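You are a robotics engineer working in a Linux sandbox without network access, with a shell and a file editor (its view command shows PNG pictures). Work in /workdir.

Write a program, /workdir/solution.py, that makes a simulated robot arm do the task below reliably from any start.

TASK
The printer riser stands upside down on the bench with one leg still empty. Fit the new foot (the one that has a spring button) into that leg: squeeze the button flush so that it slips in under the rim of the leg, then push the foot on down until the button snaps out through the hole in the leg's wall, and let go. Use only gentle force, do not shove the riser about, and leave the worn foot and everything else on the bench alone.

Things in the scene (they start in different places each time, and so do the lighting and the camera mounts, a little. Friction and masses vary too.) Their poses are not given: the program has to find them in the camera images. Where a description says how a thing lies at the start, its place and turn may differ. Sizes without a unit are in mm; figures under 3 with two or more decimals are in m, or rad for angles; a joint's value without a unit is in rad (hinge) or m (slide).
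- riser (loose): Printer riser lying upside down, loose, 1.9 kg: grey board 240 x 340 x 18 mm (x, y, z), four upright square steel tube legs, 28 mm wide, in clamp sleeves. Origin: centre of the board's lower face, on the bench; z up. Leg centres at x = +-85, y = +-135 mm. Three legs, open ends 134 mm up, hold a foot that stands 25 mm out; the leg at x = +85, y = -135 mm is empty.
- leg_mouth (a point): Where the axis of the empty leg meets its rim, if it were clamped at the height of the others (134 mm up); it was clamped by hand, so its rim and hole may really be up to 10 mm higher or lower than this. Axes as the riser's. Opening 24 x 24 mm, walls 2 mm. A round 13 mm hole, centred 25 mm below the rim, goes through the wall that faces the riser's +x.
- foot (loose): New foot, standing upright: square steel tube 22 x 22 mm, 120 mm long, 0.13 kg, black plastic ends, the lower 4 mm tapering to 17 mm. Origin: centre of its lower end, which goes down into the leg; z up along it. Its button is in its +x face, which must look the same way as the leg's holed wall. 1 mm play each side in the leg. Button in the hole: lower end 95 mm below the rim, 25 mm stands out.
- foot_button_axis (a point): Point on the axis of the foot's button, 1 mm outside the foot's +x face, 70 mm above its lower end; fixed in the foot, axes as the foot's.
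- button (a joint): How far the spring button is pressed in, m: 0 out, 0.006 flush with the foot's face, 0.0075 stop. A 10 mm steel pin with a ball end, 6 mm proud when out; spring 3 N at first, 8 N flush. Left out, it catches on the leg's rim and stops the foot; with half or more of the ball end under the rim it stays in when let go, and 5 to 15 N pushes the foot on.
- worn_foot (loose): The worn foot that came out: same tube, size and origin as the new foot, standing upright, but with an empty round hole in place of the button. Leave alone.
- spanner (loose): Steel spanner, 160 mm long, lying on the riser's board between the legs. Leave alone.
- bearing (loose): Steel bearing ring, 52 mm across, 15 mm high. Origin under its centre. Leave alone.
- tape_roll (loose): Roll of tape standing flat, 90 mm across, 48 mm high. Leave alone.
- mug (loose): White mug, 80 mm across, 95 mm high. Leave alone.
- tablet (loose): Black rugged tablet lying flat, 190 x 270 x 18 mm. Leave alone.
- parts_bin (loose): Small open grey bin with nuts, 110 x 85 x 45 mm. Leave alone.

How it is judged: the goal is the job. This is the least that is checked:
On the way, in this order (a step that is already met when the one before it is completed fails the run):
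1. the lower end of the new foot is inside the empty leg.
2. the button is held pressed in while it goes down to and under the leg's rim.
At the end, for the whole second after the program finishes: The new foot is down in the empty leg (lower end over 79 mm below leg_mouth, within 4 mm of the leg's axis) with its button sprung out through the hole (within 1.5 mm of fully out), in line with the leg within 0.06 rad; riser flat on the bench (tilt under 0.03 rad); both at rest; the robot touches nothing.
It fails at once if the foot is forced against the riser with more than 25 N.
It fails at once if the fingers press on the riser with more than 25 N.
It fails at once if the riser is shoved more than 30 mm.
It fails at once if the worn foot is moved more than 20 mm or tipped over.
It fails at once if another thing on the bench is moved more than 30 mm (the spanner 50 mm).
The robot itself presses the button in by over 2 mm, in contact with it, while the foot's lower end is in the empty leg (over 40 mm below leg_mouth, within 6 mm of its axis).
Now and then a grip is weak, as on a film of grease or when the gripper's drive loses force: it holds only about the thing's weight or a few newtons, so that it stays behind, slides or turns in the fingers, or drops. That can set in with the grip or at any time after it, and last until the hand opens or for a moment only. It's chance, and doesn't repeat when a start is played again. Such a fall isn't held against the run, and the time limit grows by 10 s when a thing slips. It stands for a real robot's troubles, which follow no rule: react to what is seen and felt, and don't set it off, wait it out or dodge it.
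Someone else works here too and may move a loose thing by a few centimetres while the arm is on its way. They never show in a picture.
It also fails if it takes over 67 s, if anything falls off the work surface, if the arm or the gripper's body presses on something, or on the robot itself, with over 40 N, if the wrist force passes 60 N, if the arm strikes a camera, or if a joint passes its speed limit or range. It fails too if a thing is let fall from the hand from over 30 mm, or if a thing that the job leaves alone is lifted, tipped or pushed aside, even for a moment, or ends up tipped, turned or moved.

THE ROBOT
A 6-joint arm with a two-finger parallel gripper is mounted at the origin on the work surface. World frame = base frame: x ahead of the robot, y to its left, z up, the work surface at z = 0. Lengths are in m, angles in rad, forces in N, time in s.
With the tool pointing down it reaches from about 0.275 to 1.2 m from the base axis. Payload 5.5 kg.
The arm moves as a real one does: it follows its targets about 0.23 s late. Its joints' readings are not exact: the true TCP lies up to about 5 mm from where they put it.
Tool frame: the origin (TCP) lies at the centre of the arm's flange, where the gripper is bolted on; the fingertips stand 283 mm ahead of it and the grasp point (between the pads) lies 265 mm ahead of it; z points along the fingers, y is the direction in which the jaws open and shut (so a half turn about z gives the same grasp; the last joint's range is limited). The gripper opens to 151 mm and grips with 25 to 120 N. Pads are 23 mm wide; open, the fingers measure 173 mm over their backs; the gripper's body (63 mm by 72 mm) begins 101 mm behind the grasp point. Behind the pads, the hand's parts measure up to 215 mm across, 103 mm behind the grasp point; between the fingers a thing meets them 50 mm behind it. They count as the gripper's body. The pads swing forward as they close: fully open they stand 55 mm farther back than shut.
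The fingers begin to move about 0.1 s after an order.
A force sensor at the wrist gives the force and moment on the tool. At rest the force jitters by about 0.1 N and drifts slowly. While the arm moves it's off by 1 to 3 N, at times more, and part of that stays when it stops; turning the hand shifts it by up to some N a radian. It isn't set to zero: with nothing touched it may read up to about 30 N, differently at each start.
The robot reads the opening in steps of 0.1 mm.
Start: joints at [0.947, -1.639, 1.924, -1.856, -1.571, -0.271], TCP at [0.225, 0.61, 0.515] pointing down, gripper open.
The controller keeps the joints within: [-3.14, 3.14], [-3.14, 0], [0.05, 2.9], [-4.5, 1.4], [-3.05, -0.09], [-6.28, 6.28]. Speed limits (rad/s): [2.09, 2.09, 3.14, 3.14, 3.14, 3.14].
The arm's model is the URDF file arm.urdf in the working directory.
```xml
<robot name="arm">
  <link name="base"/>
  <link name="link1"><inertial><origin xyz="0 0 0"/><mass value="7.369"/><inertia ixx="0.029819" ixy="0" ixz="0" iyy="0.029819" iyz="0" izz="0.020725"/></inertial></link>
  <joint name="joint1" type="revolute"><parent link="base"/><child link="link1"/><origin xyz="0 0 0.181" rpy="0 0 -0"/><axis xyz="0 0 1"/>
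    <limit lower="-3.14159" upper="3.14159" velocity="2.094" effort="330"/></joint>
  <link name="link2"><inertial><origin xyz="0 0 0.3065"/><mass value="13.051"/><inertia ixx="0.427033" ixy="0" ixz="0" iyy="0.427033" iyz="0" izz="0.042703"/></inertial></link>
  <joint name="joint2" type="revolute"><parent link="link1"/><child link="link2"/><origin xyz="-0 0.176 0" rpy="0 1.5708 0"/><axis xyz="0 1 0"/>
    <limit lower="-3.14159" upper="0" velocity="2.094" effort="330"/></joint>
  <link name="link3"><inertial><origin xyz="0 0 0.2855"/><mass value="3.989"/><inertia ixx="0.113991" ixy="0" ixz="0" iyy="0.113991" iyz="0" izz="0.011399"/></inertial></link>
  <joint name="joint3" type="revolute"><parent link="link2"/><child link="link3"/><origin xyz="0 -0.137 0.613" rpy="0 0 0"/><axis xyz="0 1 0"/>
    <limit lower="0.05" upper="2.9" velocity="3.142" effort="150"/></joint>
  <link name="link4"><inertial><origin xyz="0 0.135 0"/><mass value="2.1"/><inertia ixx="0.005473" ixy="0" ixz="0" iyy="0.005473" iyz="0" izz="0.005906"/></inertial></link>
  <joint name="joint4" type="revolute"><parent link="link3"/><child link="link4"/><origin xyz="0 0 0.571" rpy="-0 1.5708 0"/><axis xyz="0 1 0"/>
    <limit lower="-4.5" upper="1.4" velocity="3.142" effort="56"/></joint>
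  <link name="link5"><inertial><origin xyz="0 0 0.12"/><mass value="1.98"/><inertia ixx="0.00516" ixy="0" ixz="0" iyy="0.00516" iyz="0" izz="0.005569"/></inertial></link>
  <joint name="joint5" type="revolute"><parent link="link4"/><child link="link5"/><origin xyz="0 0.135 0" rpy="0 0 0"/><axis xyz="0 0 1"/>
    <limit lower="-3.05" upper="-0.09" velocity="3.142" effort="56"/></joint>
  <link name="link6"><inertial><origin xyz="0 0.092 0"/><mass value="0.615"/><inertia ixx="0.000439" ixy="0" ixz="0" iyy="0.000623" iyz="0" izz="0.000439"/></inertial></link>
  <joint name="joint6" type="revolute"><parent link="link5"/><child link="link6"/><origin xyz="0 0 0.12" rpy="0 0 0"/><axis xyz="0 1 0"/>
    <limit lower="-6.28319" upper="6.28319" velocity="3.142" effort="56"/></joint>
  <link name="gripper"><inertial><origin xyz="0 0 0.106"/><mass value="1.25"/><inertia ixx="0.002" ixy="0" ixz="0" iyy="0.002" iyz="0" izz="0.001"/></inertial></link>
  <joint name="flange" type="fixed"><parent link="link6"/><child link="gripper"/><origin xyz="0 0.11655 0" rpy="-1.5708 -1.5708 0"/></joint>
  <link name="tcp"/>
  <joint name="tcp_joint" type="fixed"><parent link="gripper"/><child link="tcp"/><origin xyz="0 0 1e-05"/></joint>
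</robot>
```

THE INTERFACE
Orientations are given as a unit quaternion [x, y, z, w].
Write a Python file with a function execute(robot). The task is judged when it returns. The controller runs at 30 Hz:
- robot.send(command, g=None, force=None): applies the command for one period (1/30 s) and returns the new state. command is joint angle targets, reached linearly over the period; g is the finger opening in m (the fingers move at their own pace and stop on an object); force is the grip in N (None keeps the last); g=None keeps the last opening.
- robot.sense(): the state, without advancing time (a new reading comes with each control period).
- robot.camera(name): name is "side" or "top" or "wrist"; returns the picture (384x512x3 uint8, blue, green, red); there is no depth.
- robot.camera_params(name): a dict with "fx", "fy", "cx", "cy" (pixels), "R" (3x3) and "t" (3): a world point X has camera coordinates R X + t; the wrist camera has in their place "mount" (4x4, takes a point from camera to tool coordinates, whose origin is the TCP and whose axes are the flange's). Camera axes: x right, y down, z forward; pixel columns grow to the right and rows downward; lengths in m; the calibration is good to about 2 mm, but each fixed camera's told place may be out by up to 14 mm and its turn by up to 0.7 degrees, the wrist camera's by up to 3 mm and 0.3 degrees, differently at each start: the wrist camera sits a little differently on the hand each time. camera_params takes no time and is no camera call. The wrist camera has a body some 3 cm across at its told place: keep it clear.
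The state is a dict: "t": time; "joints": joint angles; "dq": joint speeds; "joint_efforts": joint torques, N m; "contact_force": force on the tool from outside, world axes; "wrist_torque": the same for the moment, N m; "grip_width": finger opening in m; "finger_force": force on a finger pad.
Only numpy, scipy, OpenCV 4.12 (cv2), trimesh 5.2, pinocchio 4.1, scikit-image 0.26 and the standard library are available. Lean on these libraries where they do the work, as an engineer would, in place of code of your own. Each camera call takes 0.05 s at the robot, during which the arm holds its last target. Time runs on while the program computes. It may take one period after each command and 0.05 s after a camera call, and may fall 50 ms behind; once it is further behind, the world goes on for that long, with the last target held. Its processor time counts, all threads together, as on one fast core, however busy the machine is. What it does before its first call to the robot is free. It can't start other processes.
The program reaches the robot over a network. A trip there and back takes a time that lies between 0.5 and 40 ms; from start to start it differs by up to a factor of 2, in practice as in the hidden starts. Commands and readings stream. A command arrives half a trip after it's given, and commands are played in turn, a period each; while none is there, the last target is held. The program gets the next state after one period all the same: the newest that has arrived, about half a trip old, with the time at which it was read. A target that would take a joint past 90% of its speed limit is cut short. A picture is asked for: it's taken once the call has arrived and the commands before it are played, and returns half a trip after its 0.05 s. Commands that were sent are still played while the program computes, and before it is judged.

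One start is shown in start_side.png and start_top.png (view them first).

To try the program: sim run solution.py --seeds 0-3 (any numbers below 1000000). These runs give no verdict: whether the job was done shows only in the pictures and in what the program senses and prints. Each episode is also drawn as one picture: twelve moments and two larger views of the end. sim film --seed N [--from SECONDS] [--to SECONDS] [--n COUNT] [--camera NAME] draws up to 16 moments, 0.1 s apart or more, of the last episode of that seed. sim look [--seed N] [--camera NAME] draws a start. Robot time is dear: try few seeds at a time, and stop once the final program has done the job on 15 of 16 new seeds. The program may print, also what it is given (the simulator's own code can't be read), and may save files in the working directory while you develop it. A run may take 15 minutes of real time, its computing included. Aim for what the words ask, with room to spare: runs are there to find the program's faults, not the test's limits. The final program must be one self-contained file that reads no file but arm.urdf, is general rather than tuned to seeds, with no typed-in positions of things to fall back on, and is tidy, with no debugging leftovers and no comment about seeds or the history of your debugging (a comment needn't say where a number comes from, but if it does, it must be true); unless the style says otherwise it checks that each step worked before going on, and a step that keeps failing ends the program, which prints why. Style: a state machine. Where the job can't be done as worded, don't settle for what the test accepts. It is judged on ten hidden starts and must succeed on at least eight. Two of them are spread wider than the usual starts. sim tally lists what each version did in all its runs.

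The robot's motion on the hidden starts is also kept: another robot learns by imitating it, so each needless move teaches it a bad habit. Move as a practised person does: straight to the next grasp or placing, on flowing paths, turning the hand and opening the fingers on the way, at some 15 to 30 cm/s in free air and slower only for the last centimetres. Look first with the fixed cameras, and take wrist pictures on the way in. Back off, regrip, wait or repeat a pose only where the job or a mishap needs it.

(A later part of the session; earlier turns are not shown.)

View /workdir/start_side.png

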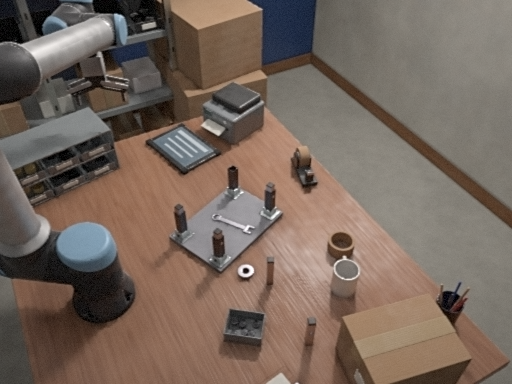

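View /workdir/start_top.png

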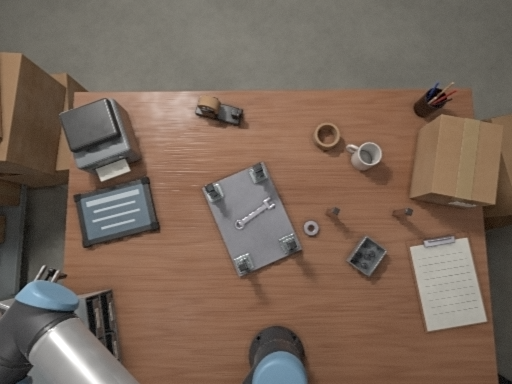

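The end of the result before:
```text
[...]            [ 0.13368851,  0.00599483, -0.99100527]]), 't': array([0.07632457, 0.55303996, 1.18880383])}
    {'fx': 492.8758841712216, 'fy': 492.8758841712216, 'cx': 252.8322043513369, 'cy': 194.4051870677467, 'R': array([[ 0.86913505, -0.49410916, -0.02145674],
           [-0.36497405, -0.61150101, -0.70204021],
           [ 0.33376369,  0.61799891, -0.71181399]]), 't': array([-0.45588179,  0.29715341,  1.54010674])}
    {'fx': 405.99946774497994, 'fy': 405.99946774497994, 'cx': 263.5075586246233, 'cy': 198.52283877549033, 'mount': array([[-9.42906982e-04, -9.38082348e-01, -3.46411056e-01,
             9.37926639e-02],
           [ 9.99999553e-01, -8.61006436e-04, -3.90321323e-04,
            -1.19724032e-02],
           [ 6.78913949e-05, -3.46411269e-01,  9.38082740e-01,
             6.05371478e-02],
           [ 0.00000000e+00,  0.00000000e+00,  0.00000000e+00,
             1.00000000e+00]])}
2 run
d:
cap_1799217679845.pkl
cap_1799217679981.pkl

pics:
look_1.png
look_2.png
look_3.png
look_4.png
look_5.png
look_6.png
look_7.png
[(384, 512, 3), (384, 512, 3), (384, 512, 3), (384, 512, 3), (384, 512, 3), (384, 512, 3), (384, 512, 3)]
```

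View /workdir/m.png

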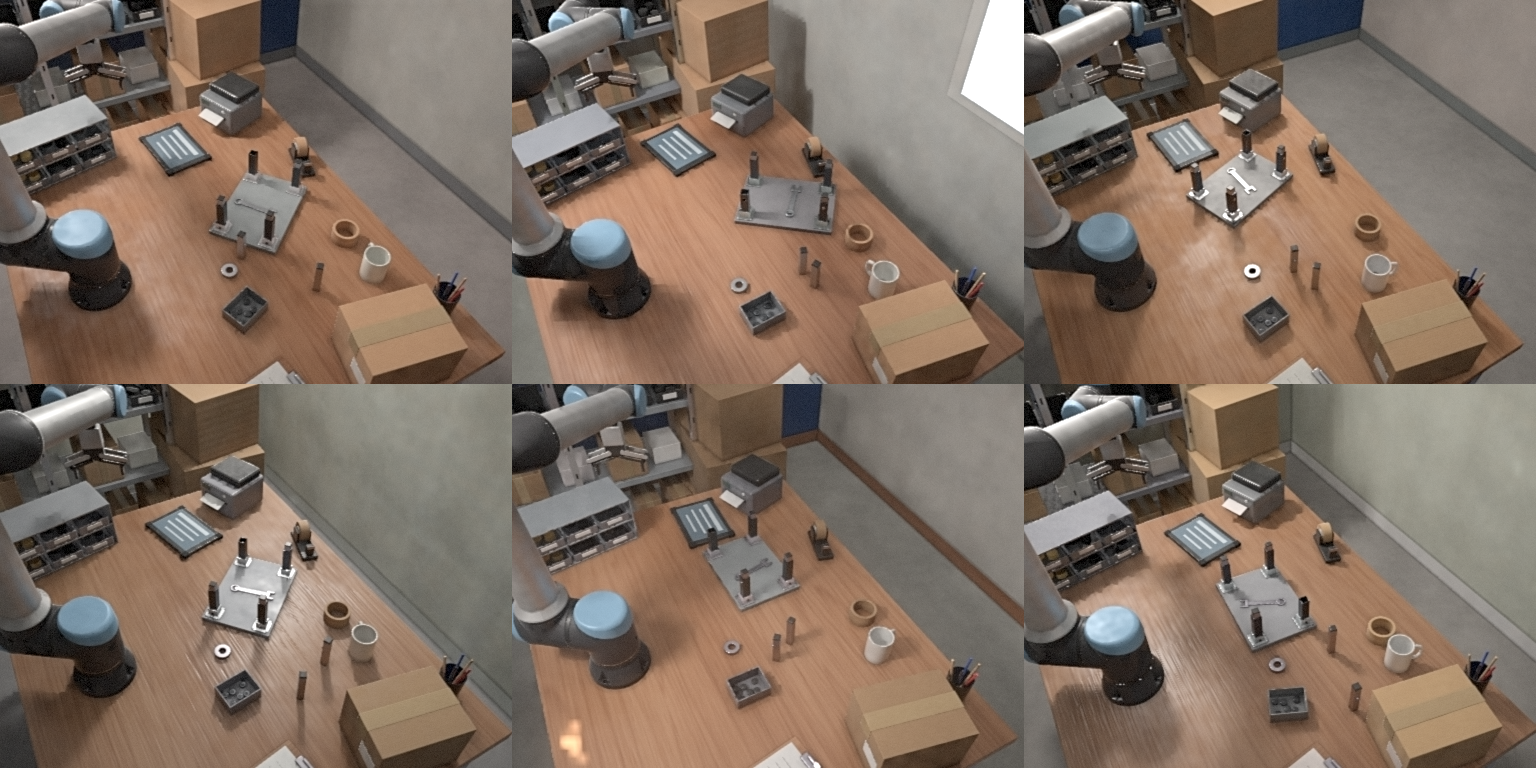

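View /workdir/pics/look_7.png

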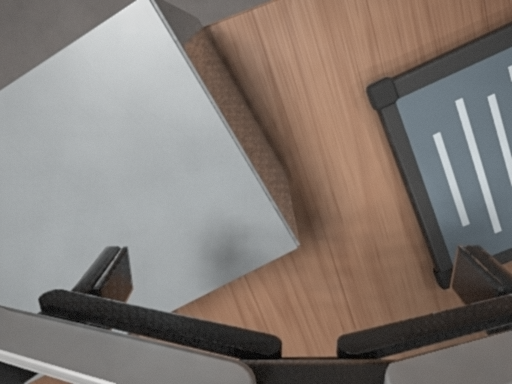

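```bash
cd /workdir; sed -i '/print/d;/for c in .*: print/d' cap.py; cat cap.py; sim run cap.py --seeds 2-15 | tail -1
cat > data.py <<'E'
import pickle,glob
def caps(): return [pickle.load(open(f,'rb')) for f in sorted(glob.glob('/workdir/d/cap_*.pkl'))]
E
python3 -c "
import cv2,numpy as np
from data import *
C=caps();print(len(C))
im=[cv2.resize(c['top'][100:320,150:450],None,fx=1.6,fy=1.6,interpolation=cv2.INTER_CUBIC) for c in C]
cv2.imwrite('m.png',np.vstack([np.hstack(im[i:i+4]) for i in range(0,16,4)]))
im=[cv2.resize(c['side'][120:360,170:410],None,fx=4,fy=4,interpolation=cv2.INTER_CUBIC) for c in C]
cv2.imwrite('m2.png',np.vstack([np.hstack(im[i:i+2]) for i in range(0,4,2)]))
for c in C:
  print([np.round(-c[k+'_p']['R'].T@c[k+'_p']['t'],3) for k in ('top','side')],c['wrist_p']['mount'][:3,3],c['wrist_p']['fx'])
"
```

View /workdir/m.png

View /workdir/m2.png

```text
import numpy as np, cv2, pickle, time
def execute(robot):
    o={'s':robot.sense()}
    for c in ['top','side','wrist']:
        o[c]=robot.camera(c); o[c+'_p']=robot.camera_params(c)
    k=time.time()
    pickle.dump(o,open('/workdir/d/cap_%d.pkl'%(k*1000),'wb'))
14 run
16
[array([0.391, 0.058, 1.253]), array([-0.009, -0.995,  1.295])] [ 0.09379266 -0.0119724   0.06053715] 405.99946774497994
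[array([0.418, 0.044, 1.238]), array([-0.009, -1.009,  1.28 ])] [ 0.09379263 -0.01197063  0.06053569] 405.99946774497994
[array([0.421, 0.055, 1.266]), array([-0.03 , -0.977,  1.284])] [ 0.09379335 -0.01197124  0.06053674] 405.99946774497994
[array([0.409, 0.071, 1.267]), array([-0.011, -0.986,  1.318])] [ 0.09379334 -0.0119731   0.06053823] 405.99946774497994
[array([0.393, 0.043, 1.253]), array([ 0.006, -1.025,  1.31 ])] [ 0.09379219 -0.01197299  0.06053725] 405.99946774497994
[array([0.405, 0.067, 1.243]), array([-0.031, -0.999,  1.305])] [ 0.09379347 -0.01197189  0.06053736] 405.99946774497994
[array([0.428, 0.043, 1.251]), array([-0.012, -1.001,  1.299])] [ 0.09379293 -0.01197206  0.06053708] 405.99946774497994
[array([0.426, 0.06 , 1.255]), array([ 0.003, -1.012,  1.324])] [ 0.09379399 -0.01197315  0.06053878] 405.99946774497994
[array([0.41 , 0.059, 1.261]), array([ 0.002, -0.99 ,  1.3  ])] [ 0.09379073 -0.01197314  0.06053623] 405.99946774497994
[array([0.385, 0.044, 1.239]), array([-0.03 , -1.009,  1.305])] [ 0.09379285 -0.01197427  0.06053878] 405.99946774497994
[array([0.397, 0.047, 1.266]), array([ 0.   , -1.012,  1.331])] [ 0.09379298 -0.01197494  0.06053942] 405.99946774497994
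[array([0.432, 0.041, 1.265]), array([ 0.007, -0.983,  1.324])] [ 0.09379212 -0.01197153  0.06053603] 405.99946774497994
[array([0.429, 0.055, 1.266]), array([-0.023, -1.002,  1.318])] [ 0.09379119 -0.01197375  0.06053708] 405.99946774497994
[array([0.41 , 0.063, 1.246]), array([-0.029, -0.985,  1.318])] [ 0.09379367 -0.01197056  0.06053645] 405.99946774497994
[array([0.425, 0.062, 1.254]), array([-0.019, -1.012,  1.299])] [ 0.09379232 -0.01197108  0.06053581] 405.99946774497994
[array([0.407, 0.058, 1.264]), array([-0.015, -0.993,  1.312])] [ 0.0937955  -0.01197106  0.06053827] 405.99946774497994
```

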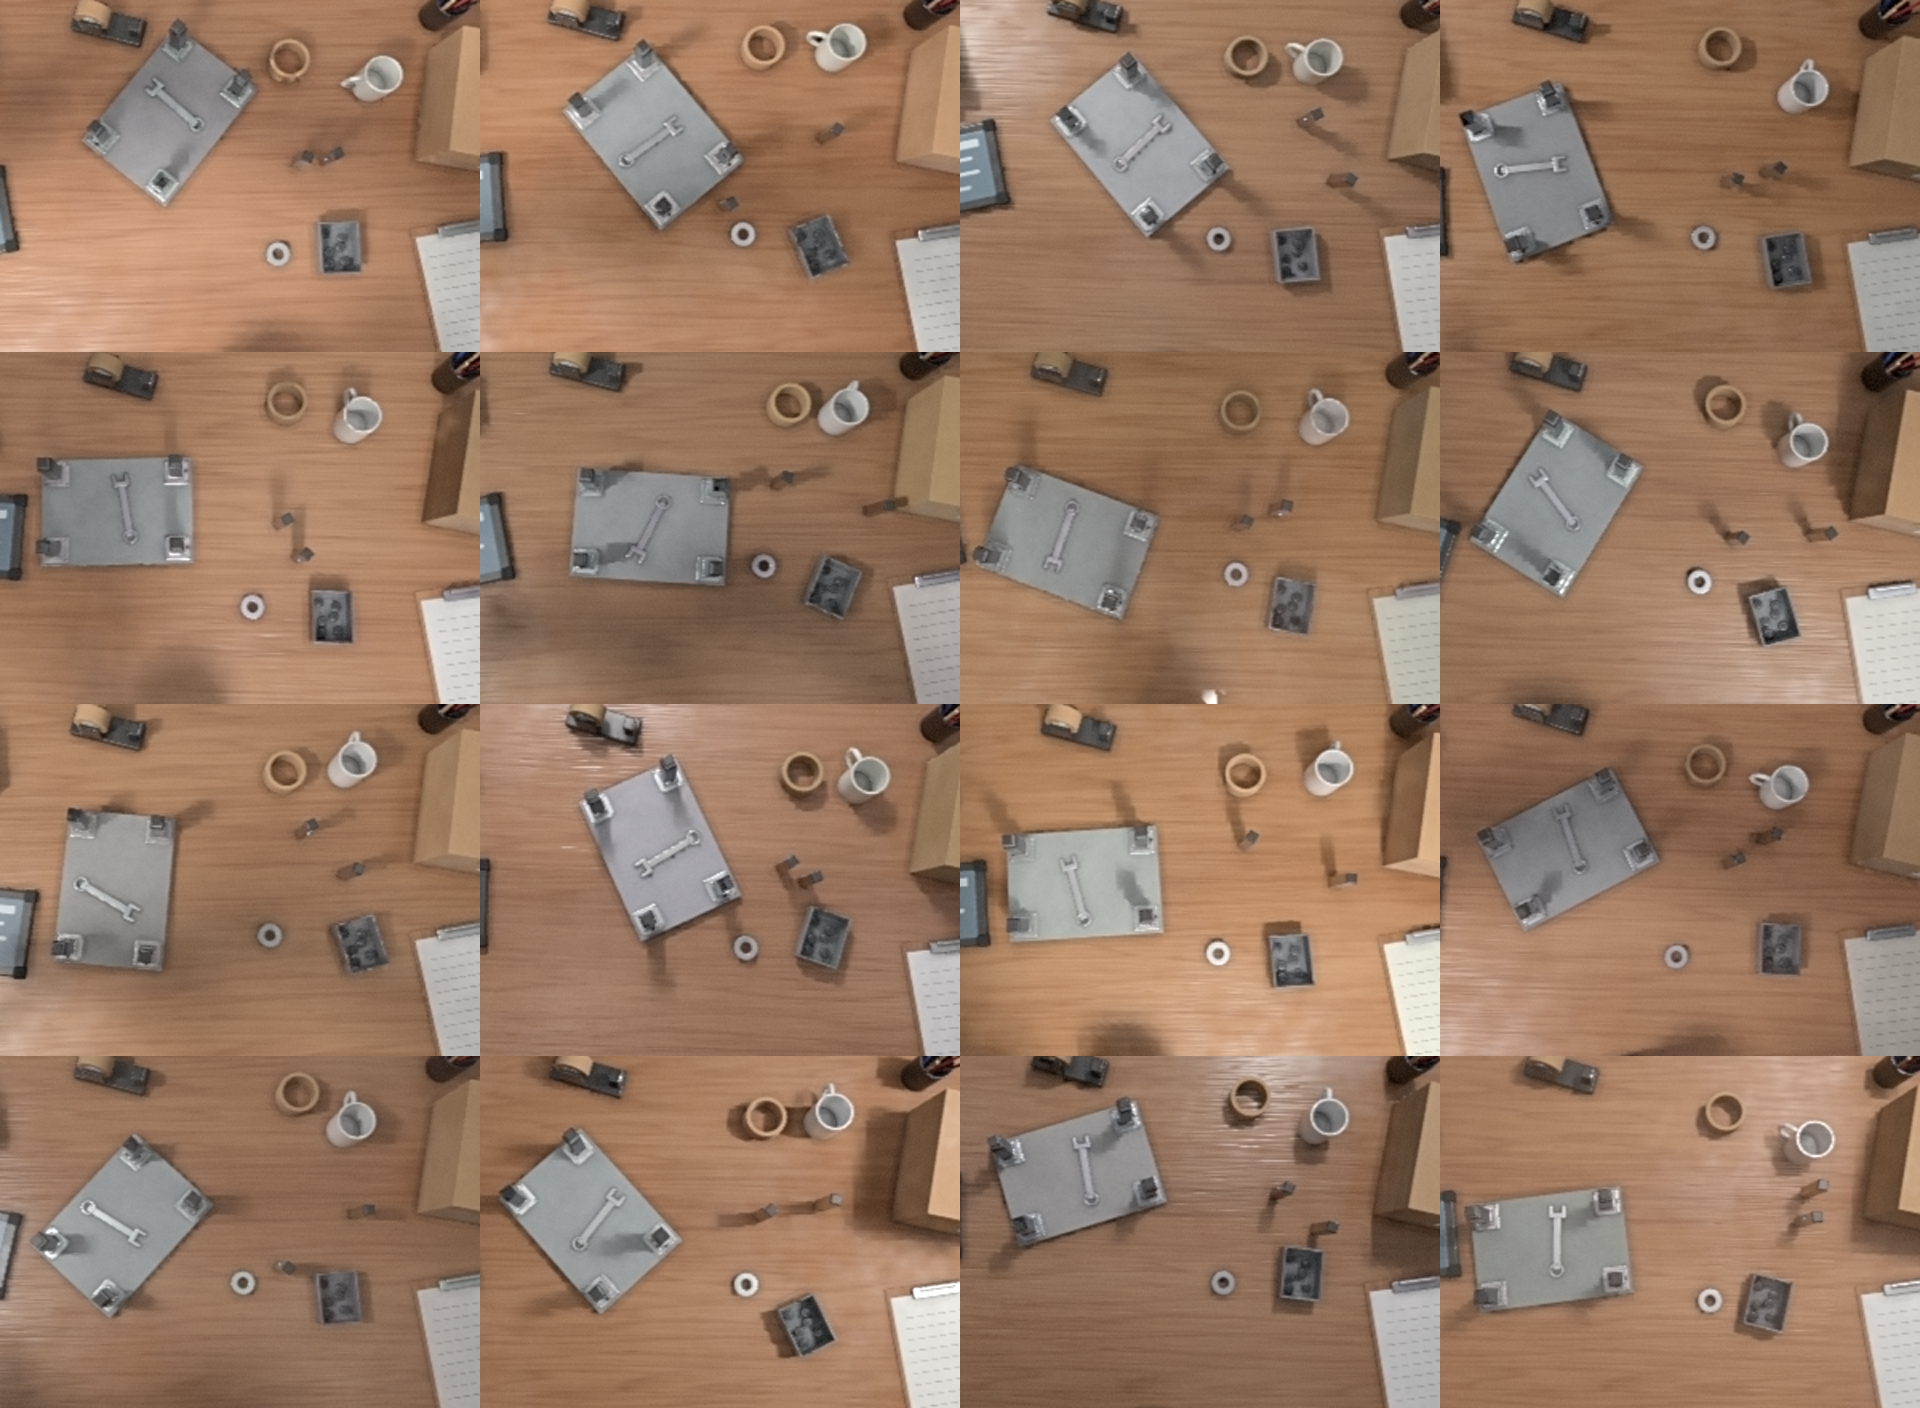

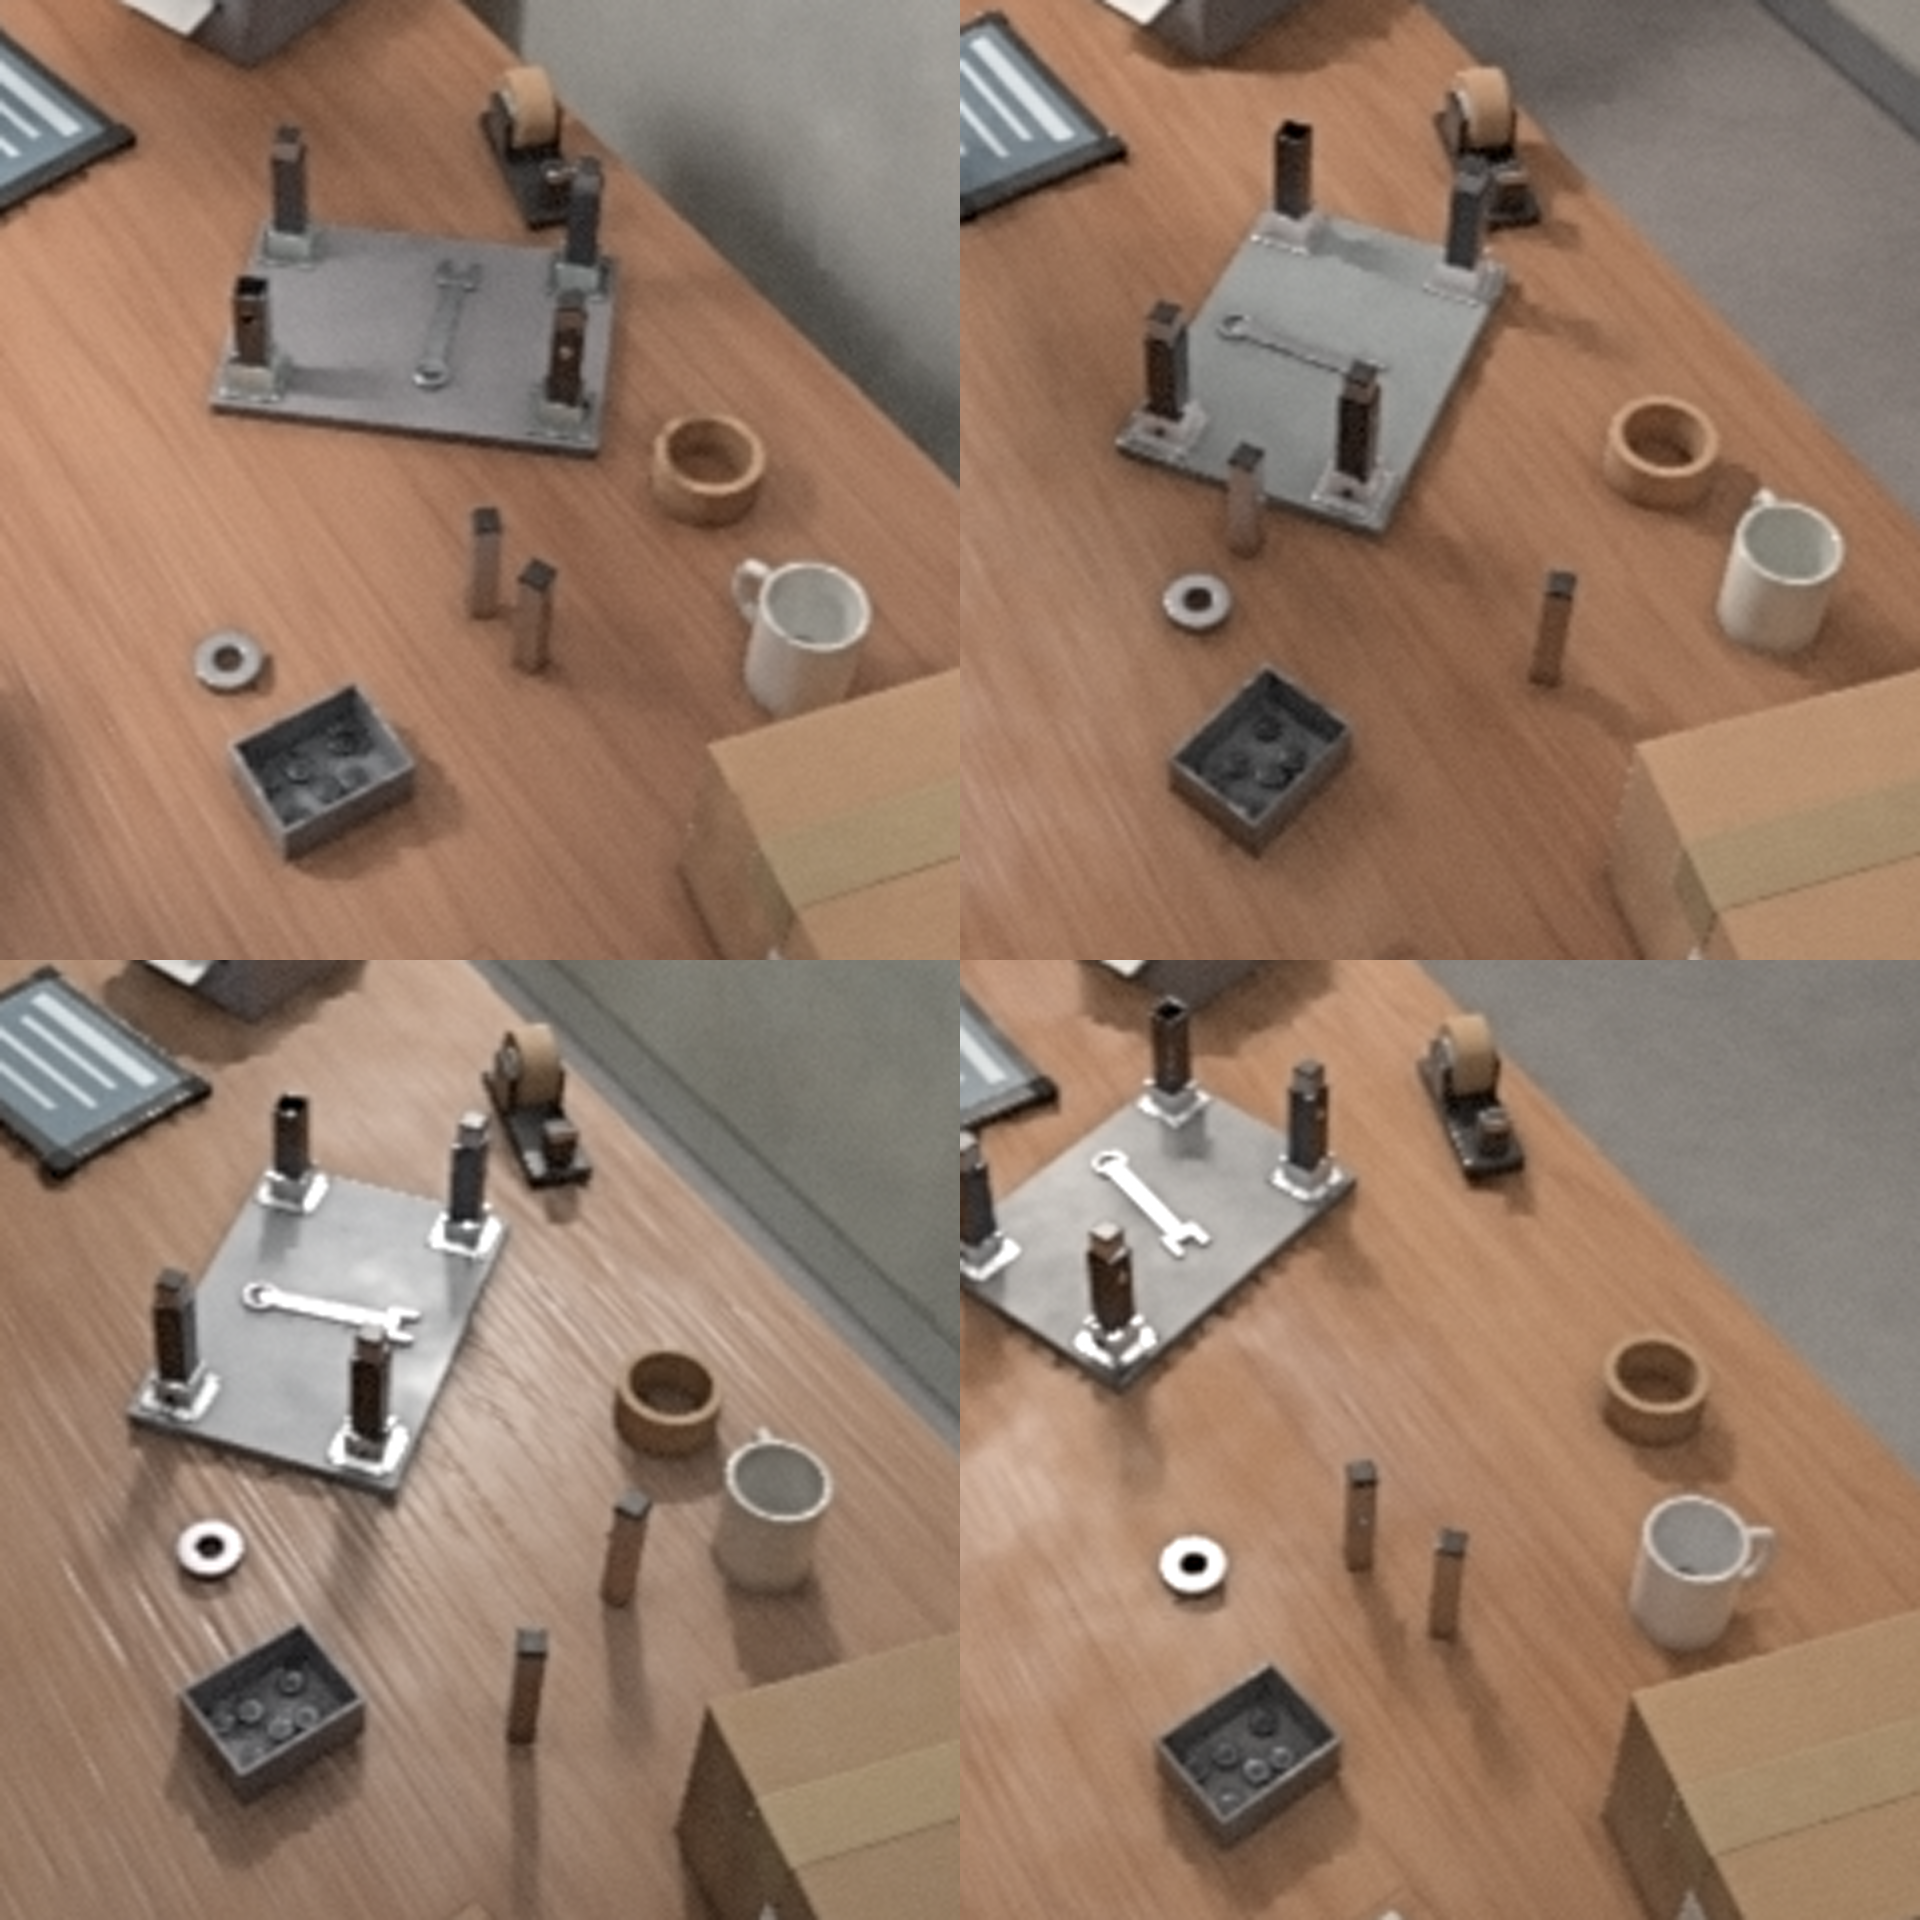

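```bash
cd /workdir; cat > t1.py <<'E'
import cv2,numpy as np
from data import *
C=caps()
def rect(c,k,z,res=0.003):
    p=c[k+'_p'];K=np.array([[p['fx'],0,p['cx']],[0,p['fy'],p['cy']],[0,0,1]])
    A=np.array([[0,-res,1.0],[-res,0,0.55],[0,0,z],[0,0,1]])
    H=K@np.c_[p['R'],p['t']]@A
    return cv2.warpPerspective(c[k],H,(400,280),flags=cv2.INTER_LINEAR|cv2.WARP_INVERSE_MAP)
def sat(im):
    f=im.astype(np.float32)+4
    return np.log(f[...,2]/f[...,0])
rows=[]
for i in [0,2,9,12,14]:
    c=C[i];a=rect(c,'top',.12);b=rect(c,'side',.12)
    g=lambda x:cv2.cvtColor(np.clip(sat(x)*250+50,0,255).astype(np.uint8),8)
    rows.append(np.hstack([a,g(a),b,g(b)]))
cv2.imwrite('m.png',np.vstack(rows))
E
python3 t1.py
```

View /workdir/m.png

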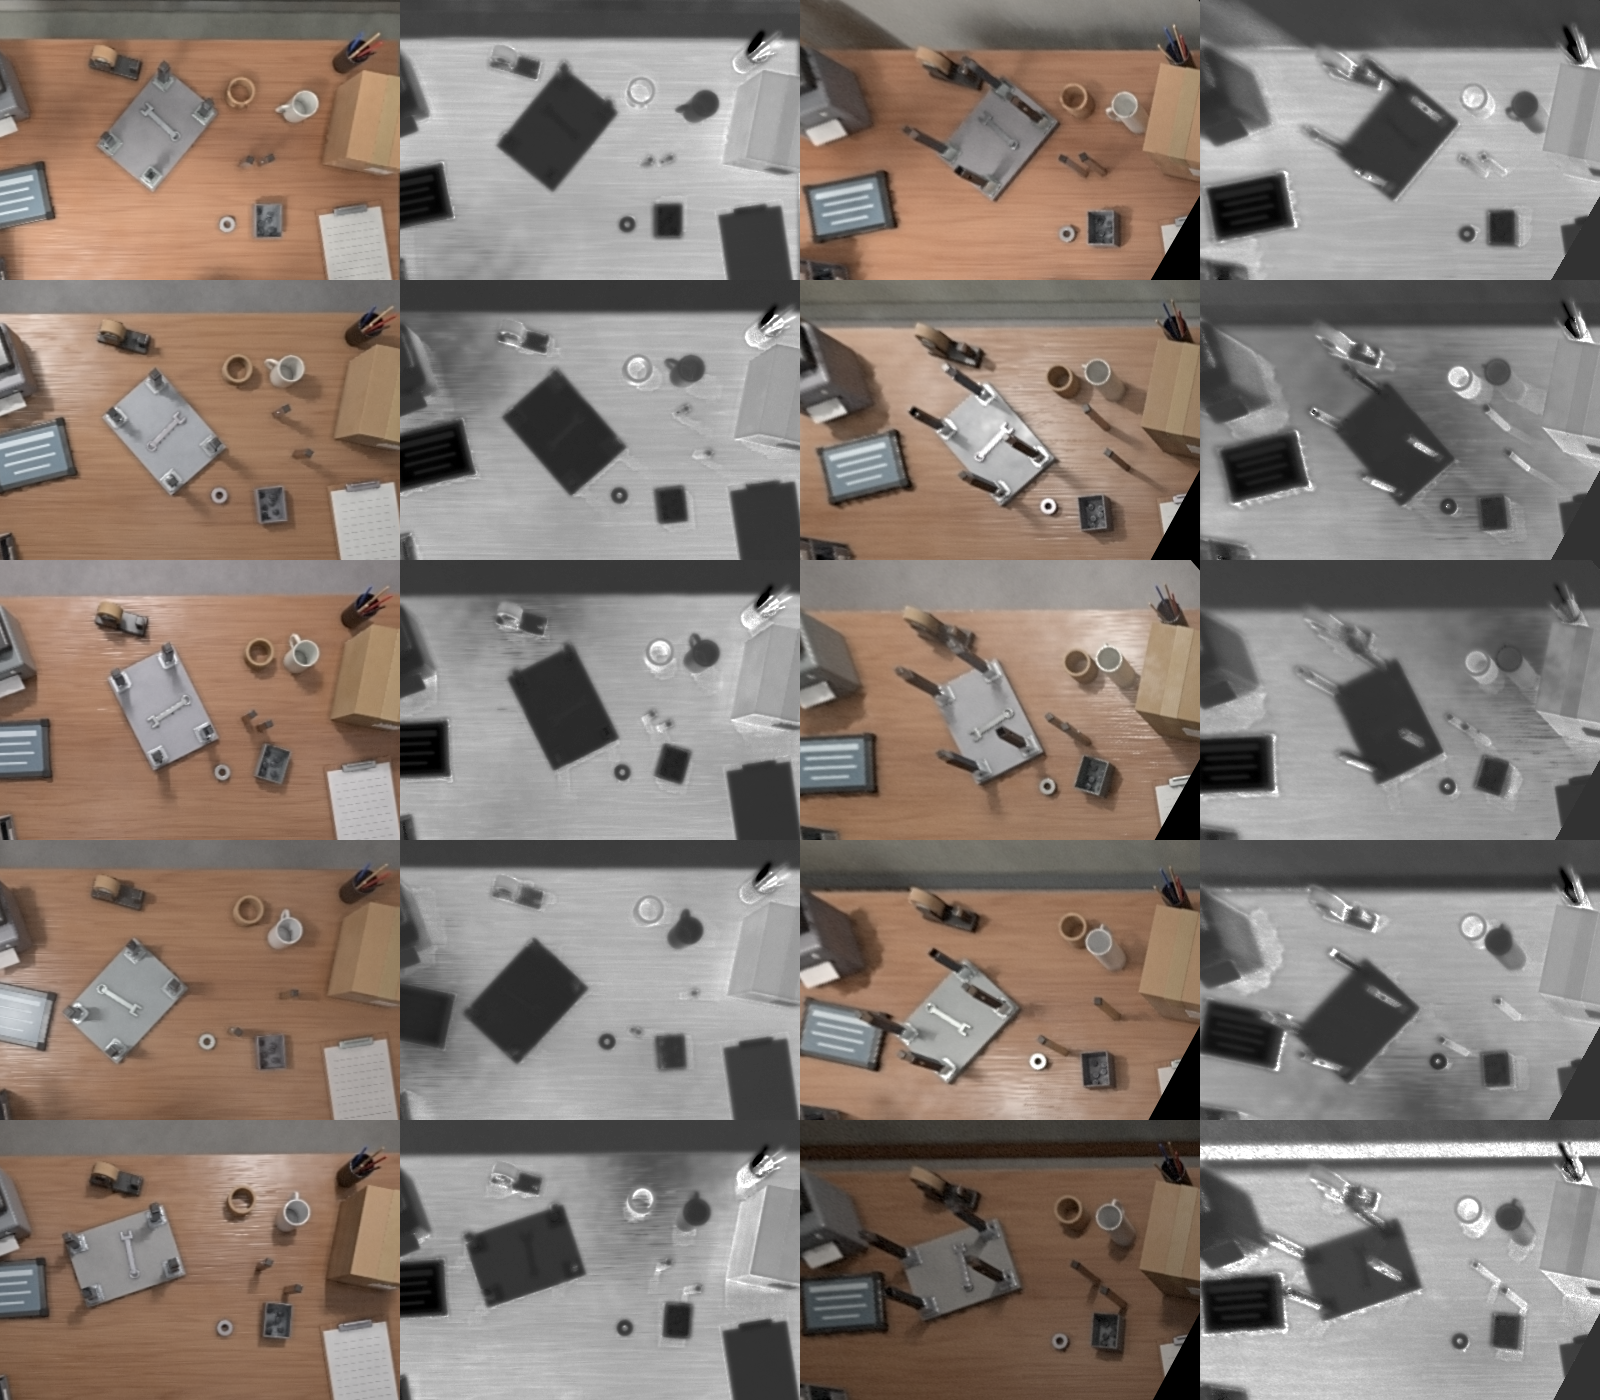

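```bash
cd /workdir; cat > t2.py <<'E'
import cv2,numpy as np,time
from data import *
C=caps()
RES=0.003;X1,Y1=1.0,0.6;W,Hh=420,280
def rect(c,k,z):
    p=c[k+'_p'];K=np.array([[p['fx'],0,p['cx']],[0,p['fy'],p['cy']],[0,0,1]])
    A=np.array([[0,-RES,X1],[-RES,0,Y1],[0,0,z],[0,0,1]])
    H=K@np.c_[p['R'],p['t']]@A
    return cv2.warpPerspective(c[k],H,(W,Hh),flags=cv2.INTER_LINEAR|cv2.WARP_INVERSE_MAP,borderMode=cv2.BORDER_REPLICATE).astype(np.float32)
def ringmax(f,r,n=12,k=1):
    s=np.stack([np.roll(f,(int(round(r*np.sin(a))),int(round(r*np.cos(a)))),(0,1)) for a in np.arange(n)*2*np.pi/n])
    return np.sort(s,0)[k]
def blob(im):
    ch=cv2.GaussianBlur(im[...,2]-im[...,0],(0,0),1)
    red=cv2.GaussianBlur(im[...,2],(0,0),1.5)
    ringc=ringmax(ch,8,k=3); ringr=ringmax(red,7,k=4)
    a=np.clip((ringc-ch)/np.maximum(ringc,20),0,1); b=np.clip((ringr-red)/np.maximum(ringr,30),0,1)
    return np.sqrt(a*b)
rows=[]
for i,c in enumerate(C):
    t=time.time()
    a=rect(c,'top',.12);b=rect(c,'side',.12)
    sa,sb=blob(a),blob(b)
    sc=sa*cv2.dilate(sb,cv2.getStructuringElement(2,(21,21)))
    pk=(sa==cv2.dilate(sa,np.ones((9,9))))&(sc>0.01)
    L=sorted([(sc[v,u],sa[v,u],X1-v*RES,Y1-u*RES) for v,u in zip(*np.nonzero(pk))])[::-1]
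    print(i,round(time.time()-t,3),[np.round(np.array(l,float),2).tolist() for l in L[:6]])
    if i in [0,2,9,12,14]:
      g=lambda x:cv2.cvtColor(np.clip(x*500,0,255).astype(np.uint8),8)
      rows.append(np.hstack([a.astype(np.uint8),g(sa),b.astype(np.uint8),g(sb)]))
cv2.imwrite('m.png',np.vstack(rows))
E
python3 t2.py
```

View /workdir/m.png

```text
0 0.06 [[0.35, 0.51, 0.16, 0.56], [0.31, 0.5, 0.2, 0.56], [0.28, 0.45, 0.2, 0.6], [0.28, 0.48, 0.53, -0.26], [0.22, 0.32, 0.16, 0.6], [0.2, 0.75, 0.87, -0.52]]
1 0.061 [[0.5, 0.82, 0.87, -0.53], [0.49, 0.6, 0.84, -0.56], [0.48, 0.79, 0.89, -0.55], [0.25, 0.46, 0.59, -0.32], [0.21, 0.45, 0.77, 0.07], [0.16, 0.19, 0.65, 0.19]]
2 0.057 [[0.61, 0.83, 0.88, -0.54], [0.45, 0.58, 0.84, -0.57], [0.28, 0.48, 0.2, 0.58], [0.22, 0.43, 0.48, -0.38], [0.22, 0.51, 0.62, -0.31], [0.21, 0.33, 0.72, 0.08]]
3 0.056 [[0.54, 0.82, 0.88, -0.53], [0.52, 0.84, 0.9, -0.55], [0.46, 0.59, 0.85, -0.56], [0.44, 0.64, 0.62, 0.36], [0.26, 0.53, 0.5, -0.2], [0.26, 0.53, 0.53, -0.29]]
4 0.056 [[0.51, 0.77, 0.87, -0.54], [0.33, 0.65, 0.82, -0.55], [0.26, 0.81, 0.85, -0.52], [0.24, 0.5, 0.44, -0.2], [0.2, 0.42, 0.51, -0.16], [0.17, 0.43, 0.62, 0.34]]
5 0.053 [[0.62, 0.83, 0.88, -0.55], [0.59, 0.8, 0.86, -0.52], [0.43, 0.59, 0.83, -0.55], [0.26, 0.47, 0.52, -0.43], [0.25, 0.48, 0.58, -0.22], [0.17, 0.23, 0.57, -0.09]]
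6 0.054 [[0.36, 0.71, 0.89, -0.55], [0.29, 0.69, 0.87, -0.53], [0.25, 0.51, 0.84, -0.56], [0.22, 0.42, 0.55, -0.27], [0.22, 0.38, 0.52, -0.18], [0.1, 0.28, 0.82, 0.22]]
7 0.056 [[0.28, 0.62, 0.84, -0.56], [0.22, 0.54, 0.5, -0.41], [0.21, 0.53, 0.48, -0.23], [0.21, 0.81, 0.88, -0.56], [0.11, 0.24, 0.72, 0.18], [0.08, 0.25, 0.8, 0.18]]
8 0.055 [[0.49, 0.79, 0.88, -0.52], [0.4, 0.82, 0.9, -0.55], [0.36, 0.57, 0.85, -0.55], [0.22, 0.47, 0.62, -0.23], [0.17, 0.41, 0.52, -0.32], [0.13, 0.49, 0.66, 0.26]]
9 0.06 [[0.31, 0.81, 0.89, -0.55], [0.26, 0.79, 0.87, -0.52], [0.23, 0.51, 0.54, -0.21], [0.21, 0.5, 0.16, 0.53], [0.2, 0.53, 0.21, 0.54], [0.2, 0.51, 0.51, -0.26]]
10 0.059 [[0.48, 0.75, 0.87, -0.55], [0.35, 0.61, 0.82, -0.56], [0.22, 0.52, 0.48, -0.38], [0.21, 0.49, 0.57, -0.17], [0.19, 0.68, 0.85, -0.52], [0.14, 0.41, 0.57, 0.33]]
11 0.054 [[0.58, 0.81, 0.88, -0.54], [0.29, 0.57, 0.83, -0.54], [0.19, 0.41, 0.58, -0.29], [0.17, 0.41, 0.52, -0.21], [0.11, 0.59, 0.19, 0.6], [0.1, 0.51, 0.82, 0.25]]
12 0.058 [[0.35, 0.71, 0.9, -0.54], [0.34, 0.71, 0.88, -0.52], [0.3, 0.48, 0.85, -0.56], [0.22, 0.42, 0.54, -0.33], [0.21, 0.45, 0.42, -0.17], [0.17, 0.49, 0.18, 0.6]]
13 0.062 [[0.49, 0.79, 0.87, -0.53], [0.44, 0.58, 0.83, -0.55], [0.22, 0.52, 0.18, 0.55], [0.2, 0.27, 0.57, 0.35], [0.18, 0.36, 0.54, -0.18], [0.18, 0.61, 0.18, 0.6]]
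14 0.059 [[0.38, 0.59, 0.84, -0.55], [0.26, 0.46, 0.57, -0.26], [0.24, 0.51, 0.17, 0.6], [0.24, 0.53, 0.5, -0.34], [0.23, 0.85, 0.87, -0.52], [0.16, 0.43, 0.91, -0.54]]
15 0.062 [[0.37, 0.47, 0.85, -0.56], [0.27, 0.74, 0.87, -0.52], [0.24, 0.47, 0.91, -0.55], [0.19, 0.41, 0.17, 0.6], [0.18, 0.37, 0.37, 0.6], [0.17, 0.33, 0.52, -0.34]]
```

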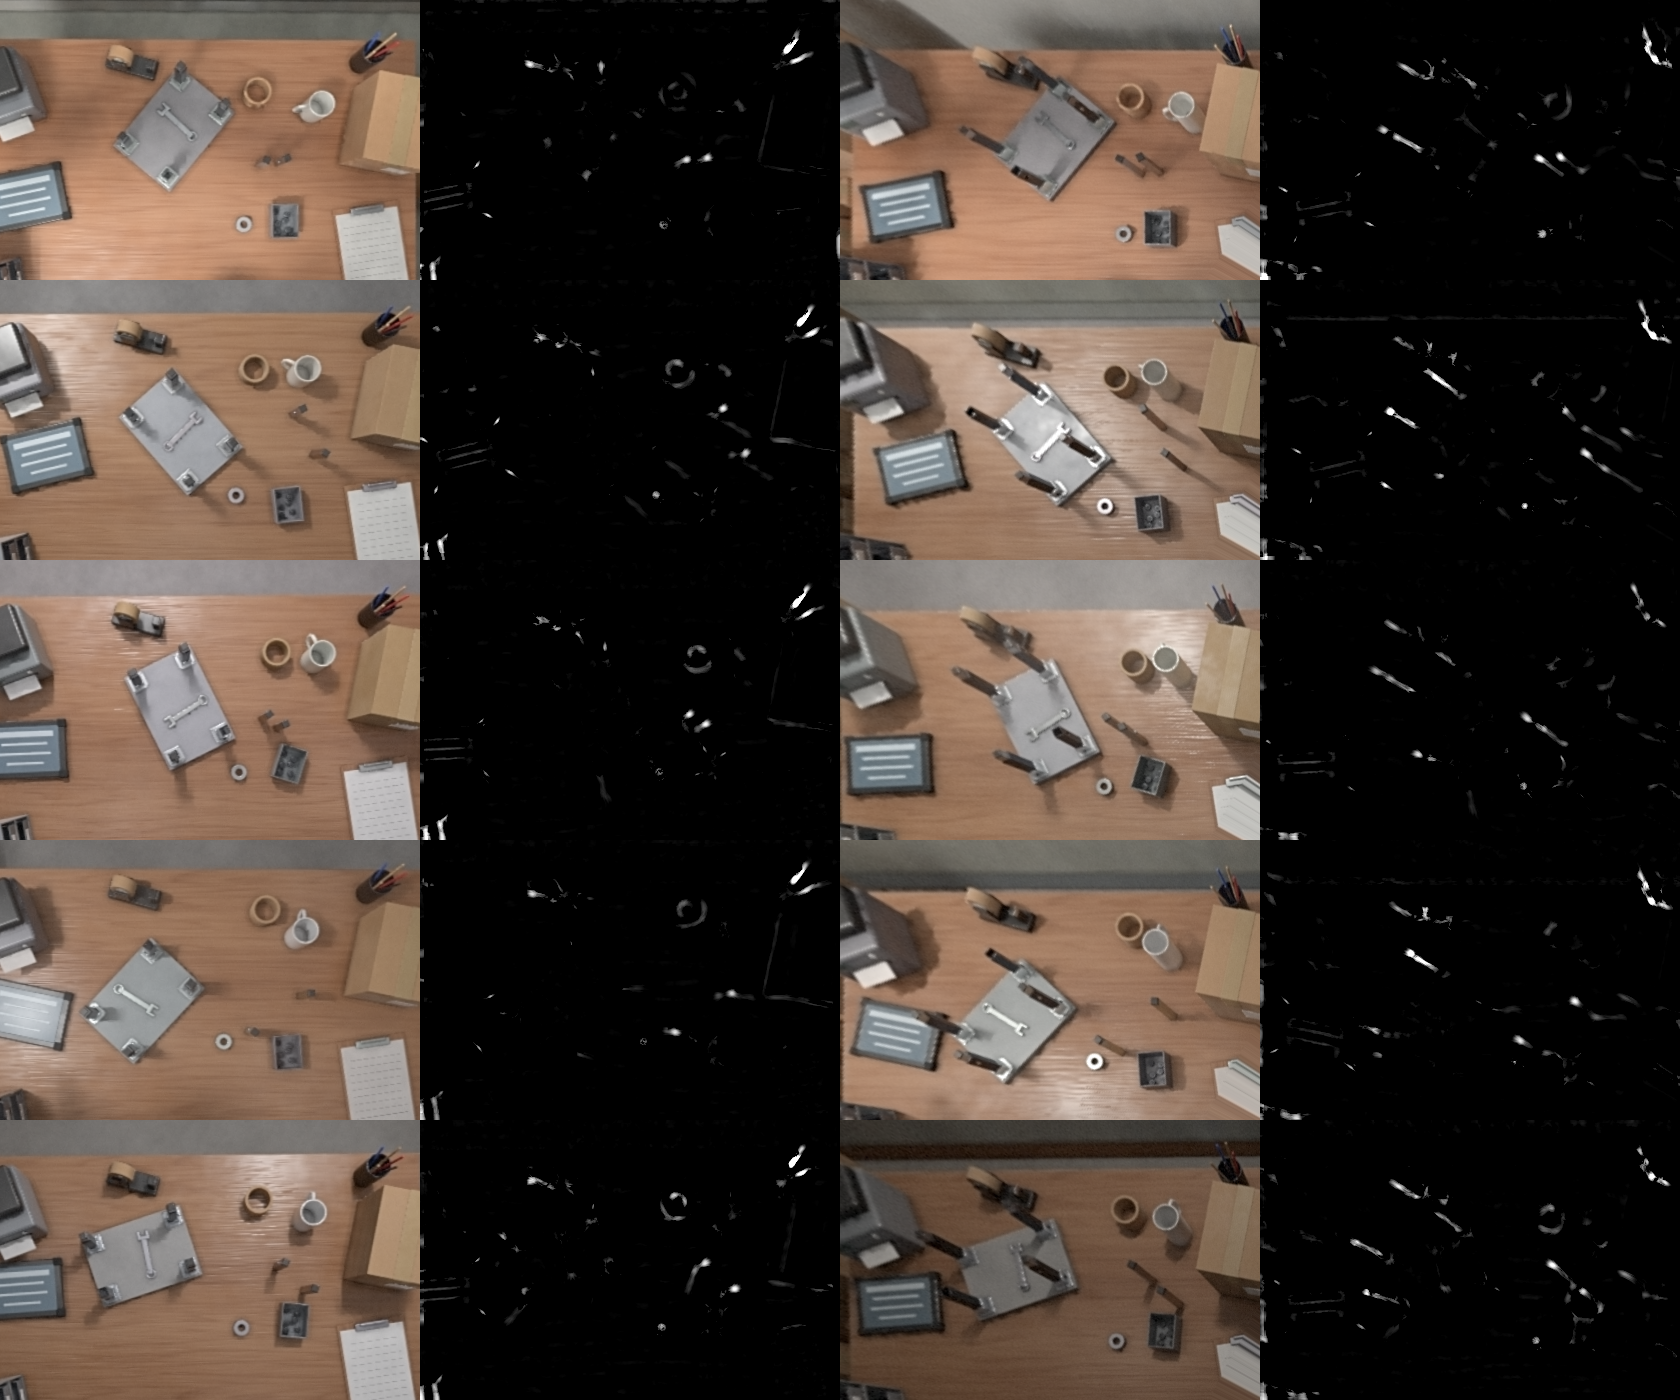

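```bash
cd /workdir; cat > ex1.py <<'E'
import numpy as np, cv2, pickle, time, pinocchio as pin
M=pin.buildModelFromUrdf('arm.urdf');D=M.createData();F=M.getFrameId('tcp')
def fk(q):
    pin.framesForwardKinematics(M,D,np.asarray(q));return D.oMf[F].homogeneous.copy()
def down(y):
    c,s=np.cos(y),np.sin(y);return np.array([[c,s,0],[s,-c,0],[0,0,-1.]])
def ik(p,R,q):
    q=q.copy()
    for _ in range(8):
        T=fk(q);e=np.r_[p-T[:3,3],pin.log3(R@T[:3,:3].T)]
        if np.abs(e).max()<1e-6:break
        q+=np.linalg.solve(pin.computeFrameJacobian(M,D,q,F,pin.LOCAL_WORLD_ALIGNED),e)
    return q
RES=0.003;X1,Y1=1.0,0.6;W,Hh=420,280
def rect(c,k,z):
    p=c[k+'_p'];K=np.array([[p['fx'],0,p['cx']],[0,p['fy'],p['cy']],[0,0,1]])
    A=np.array([[0,-RES,X1],[-RES,0,Y1],[0,0,z],[0,0,1]])
    H=K@np.c_[p['R'],p['t']]@A
    return cv2.warpPerspective(c[k],H,(W,Hh),flags=cv2.INTER_LINEAR|cv2.WARP_INVERSE_MAP,borderMode=cv2.BORDER_REPLICATE).astype(np.float32)
def ringmax(f,r,n=12,k=1):
    s=np.stack([np.roll(f,(int(round(r*np.sin(a))),int(round(r*np.cos(a)))),(0,1)) for a in np.arange(n)*2*np.pi/n])
    return np.sort(s,0)[k]
def blob(im):
    ch=cv2.GaussianBlur(im[...,2]-im[...,0],(0,0),1)
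    red=cv2.GaussianBlur(im[...,2],(0,0),1.5)
    ringc=ringmax(ch,8,k=3); ringr=ringmax(red,7,k=4)
    a=np.clip((ringc-ch)/np.maximum(ringc,20),0,1); b=np.clip((ringr-red)/np.maximum(ringr,30),0,1)
    return np.sqrt(a*b)
def execute(robot):
    o={'log':[],'pics':[]}
    for c in ['top','side','wrist']:
        o[c]=robot.camera(c); o[c+'_p']=robot.camera_params(c)
    sa,sb=blob(rect(o,'top',.12)),blob(rect(o,'side',.12))
    sc=sa*cv2.dilate(sb,cv2.getStructuringElement(2,(21,21)))
    pk=(sa==cv2.dilate(sa,np.ones((15,15))))&(sc>0.01)
    L=sorted([(sc[v,u],X1-v*RES,Y1-u*RES) for v,u in zip(*np.nonzero(pk))])[::-1]
    feet=[np.array(l[1:]) for l in L if .35<l[1]<.7 and -.5<l[2]<-.1][:2]
    r=rect(o,'top',.018); m=(np.log((r[...,2]+4)/(r[...,0]+4))<.2).astype(np.uint8)
    m=cv2.morphologyEx(m,cv2.MORPH_OPEN,np.ones((15,15)))
    best=None
    for ct in cv2.findContours(m,0,1)[0]:
        (u,v),(w,h),a=rr=cv2.minAreaRect(ct); e=abs(max(w,h)*RES-.34)+abs(min(w,h)*RES-.24)
        if best is None or e<best[0]: best=(e,rr)
    B=cv2.boxPoints(best[1]); B=np.c_[X1-B[:,1]*RES,Y1-B[:,0]*RES]; cen=B.mean(0)
    ex=B[1]-B[0]; 
    if np.linalg.norm(ex)>.29: ex=B[2]-B[1]
    ry=np.arctan2(ex[1],ex[0]); Rz=np.array([[np.cos(ry),-np.sin(ry)],[np.sin(ry),np.cos(ry)]])
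    legs=[cen+Rz@[.085,-.135],cen-Rz@[.085,-.135]]
    o['feet']=feet;o['legs']=legs;o['ry']=ry
    s=robot.sense();q=s['joints'].copy();T=fk(q)
    cur=np.r_[T[:3,3]-[0,0,.283],np.arctan2(T[1,0],T[0,0])]
    print(cur,feet,legs,ry)
    def send(g=None):
        nonlocal q
        q=ik(cur[:3]+[0,0,.283],down(cur[3]),q); s=robot.send(q,g,40); o['log'].append((q.copy(),s)); return s
    def pic(tag):
        a=robot.sense();im=robot.camera('wrist');b=robot.sense();o['pics'].append(dict(tag=tag,a=a,b=b,im=im,n=len(o['log'])))
    def go(t,g=None,tag=None,every=0,v=.25):
        nonlocal cur
        a=cur.copy();t=np.array(t);n=int(30*max(.6,1.5*np.linalg.norm(t[:3]-a[:3])/v,abs(t[3]-a[3])*.9))
        for i in range(1,n+1):
            u=i/n;cur=a+(t-a)*(3*u*u-2*u**3);send(g)
            if every and i%every==0: pic('mv')
        if tag:
            for i in range(18): send()
            pic(tag)
    y0=cur[3]
    go([*cur[:2],.26,y0])
    for l in legs:
        go([*l,.26,y0],.05,'leg_hi')
        go([l[0]-.03*np.cos(y0),l[1]-.03*np.sin(y0),.225,y0],.022,'leg_lo')
    f=(feet[0]+feet[1])/2
    go([*f,.26,y0],.1,'feet',every=15)
    for f in feet:
        go([*f,.15,y0],.07,'foot',every=8)
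        go([f[0]-.07*np.cos(y0),f[1]-.07*np.sin(y0),.15,y0],.045,'foot_over')
    go([*f,.15,y0-1.57],.0,'foot_turn',every=15)
    fn='/workdir/d/ex1_%d.pkl'%(time.time()*1000);pickle.dump(o,open(fn,'wb'));print(fn)
E
sim run ex1.py --seeds 0,3
```

```text
seed 0: ran (24.32 s, 0.05 s of it while the program computed)
  peaks (forces smoothed over 0.04 s; joint_speed as a share of its limit): {'wrist_N': 1.41, 'joint_speed': 0.53}
  printed:
    [0.22460584 0.60998231 0.23220497 1.21800052] [array([ 0.592, -0.324]), array([ 0.574, -0.288])] [array([ 0.54996222, -0.09868332]), array([0.65459865, 0.20273203])] -0.8960554
    /workdir/d/ex1_1799217905002.pkl
seed 3: ran (25.27 s)
  peaks (forces smoothed over 0.04 s; joint_speed as a share of its limit): {'wrist_N': 1.37, 'joint_speed': 0.53}; upsets: ['foot was moved 25 mm at 13.6 s']
  printed:
    [0.22460331 0.60997865 0.2322059  1.21799139] [array([ 0.484, -0.375]), array([ 0.616, -0.306])] [array([ 0.51060142, -0.09371628]), array([0.6009873 , 0.21227456])] -0.84914136
    /workdir/d/ex1_1799217906622.pkl
seed 0 drawn, picture: /workdir/pics/film_18_0.png
seed 3 drawn, picture: /workdir/pics/film_18_3.png
2 run
```

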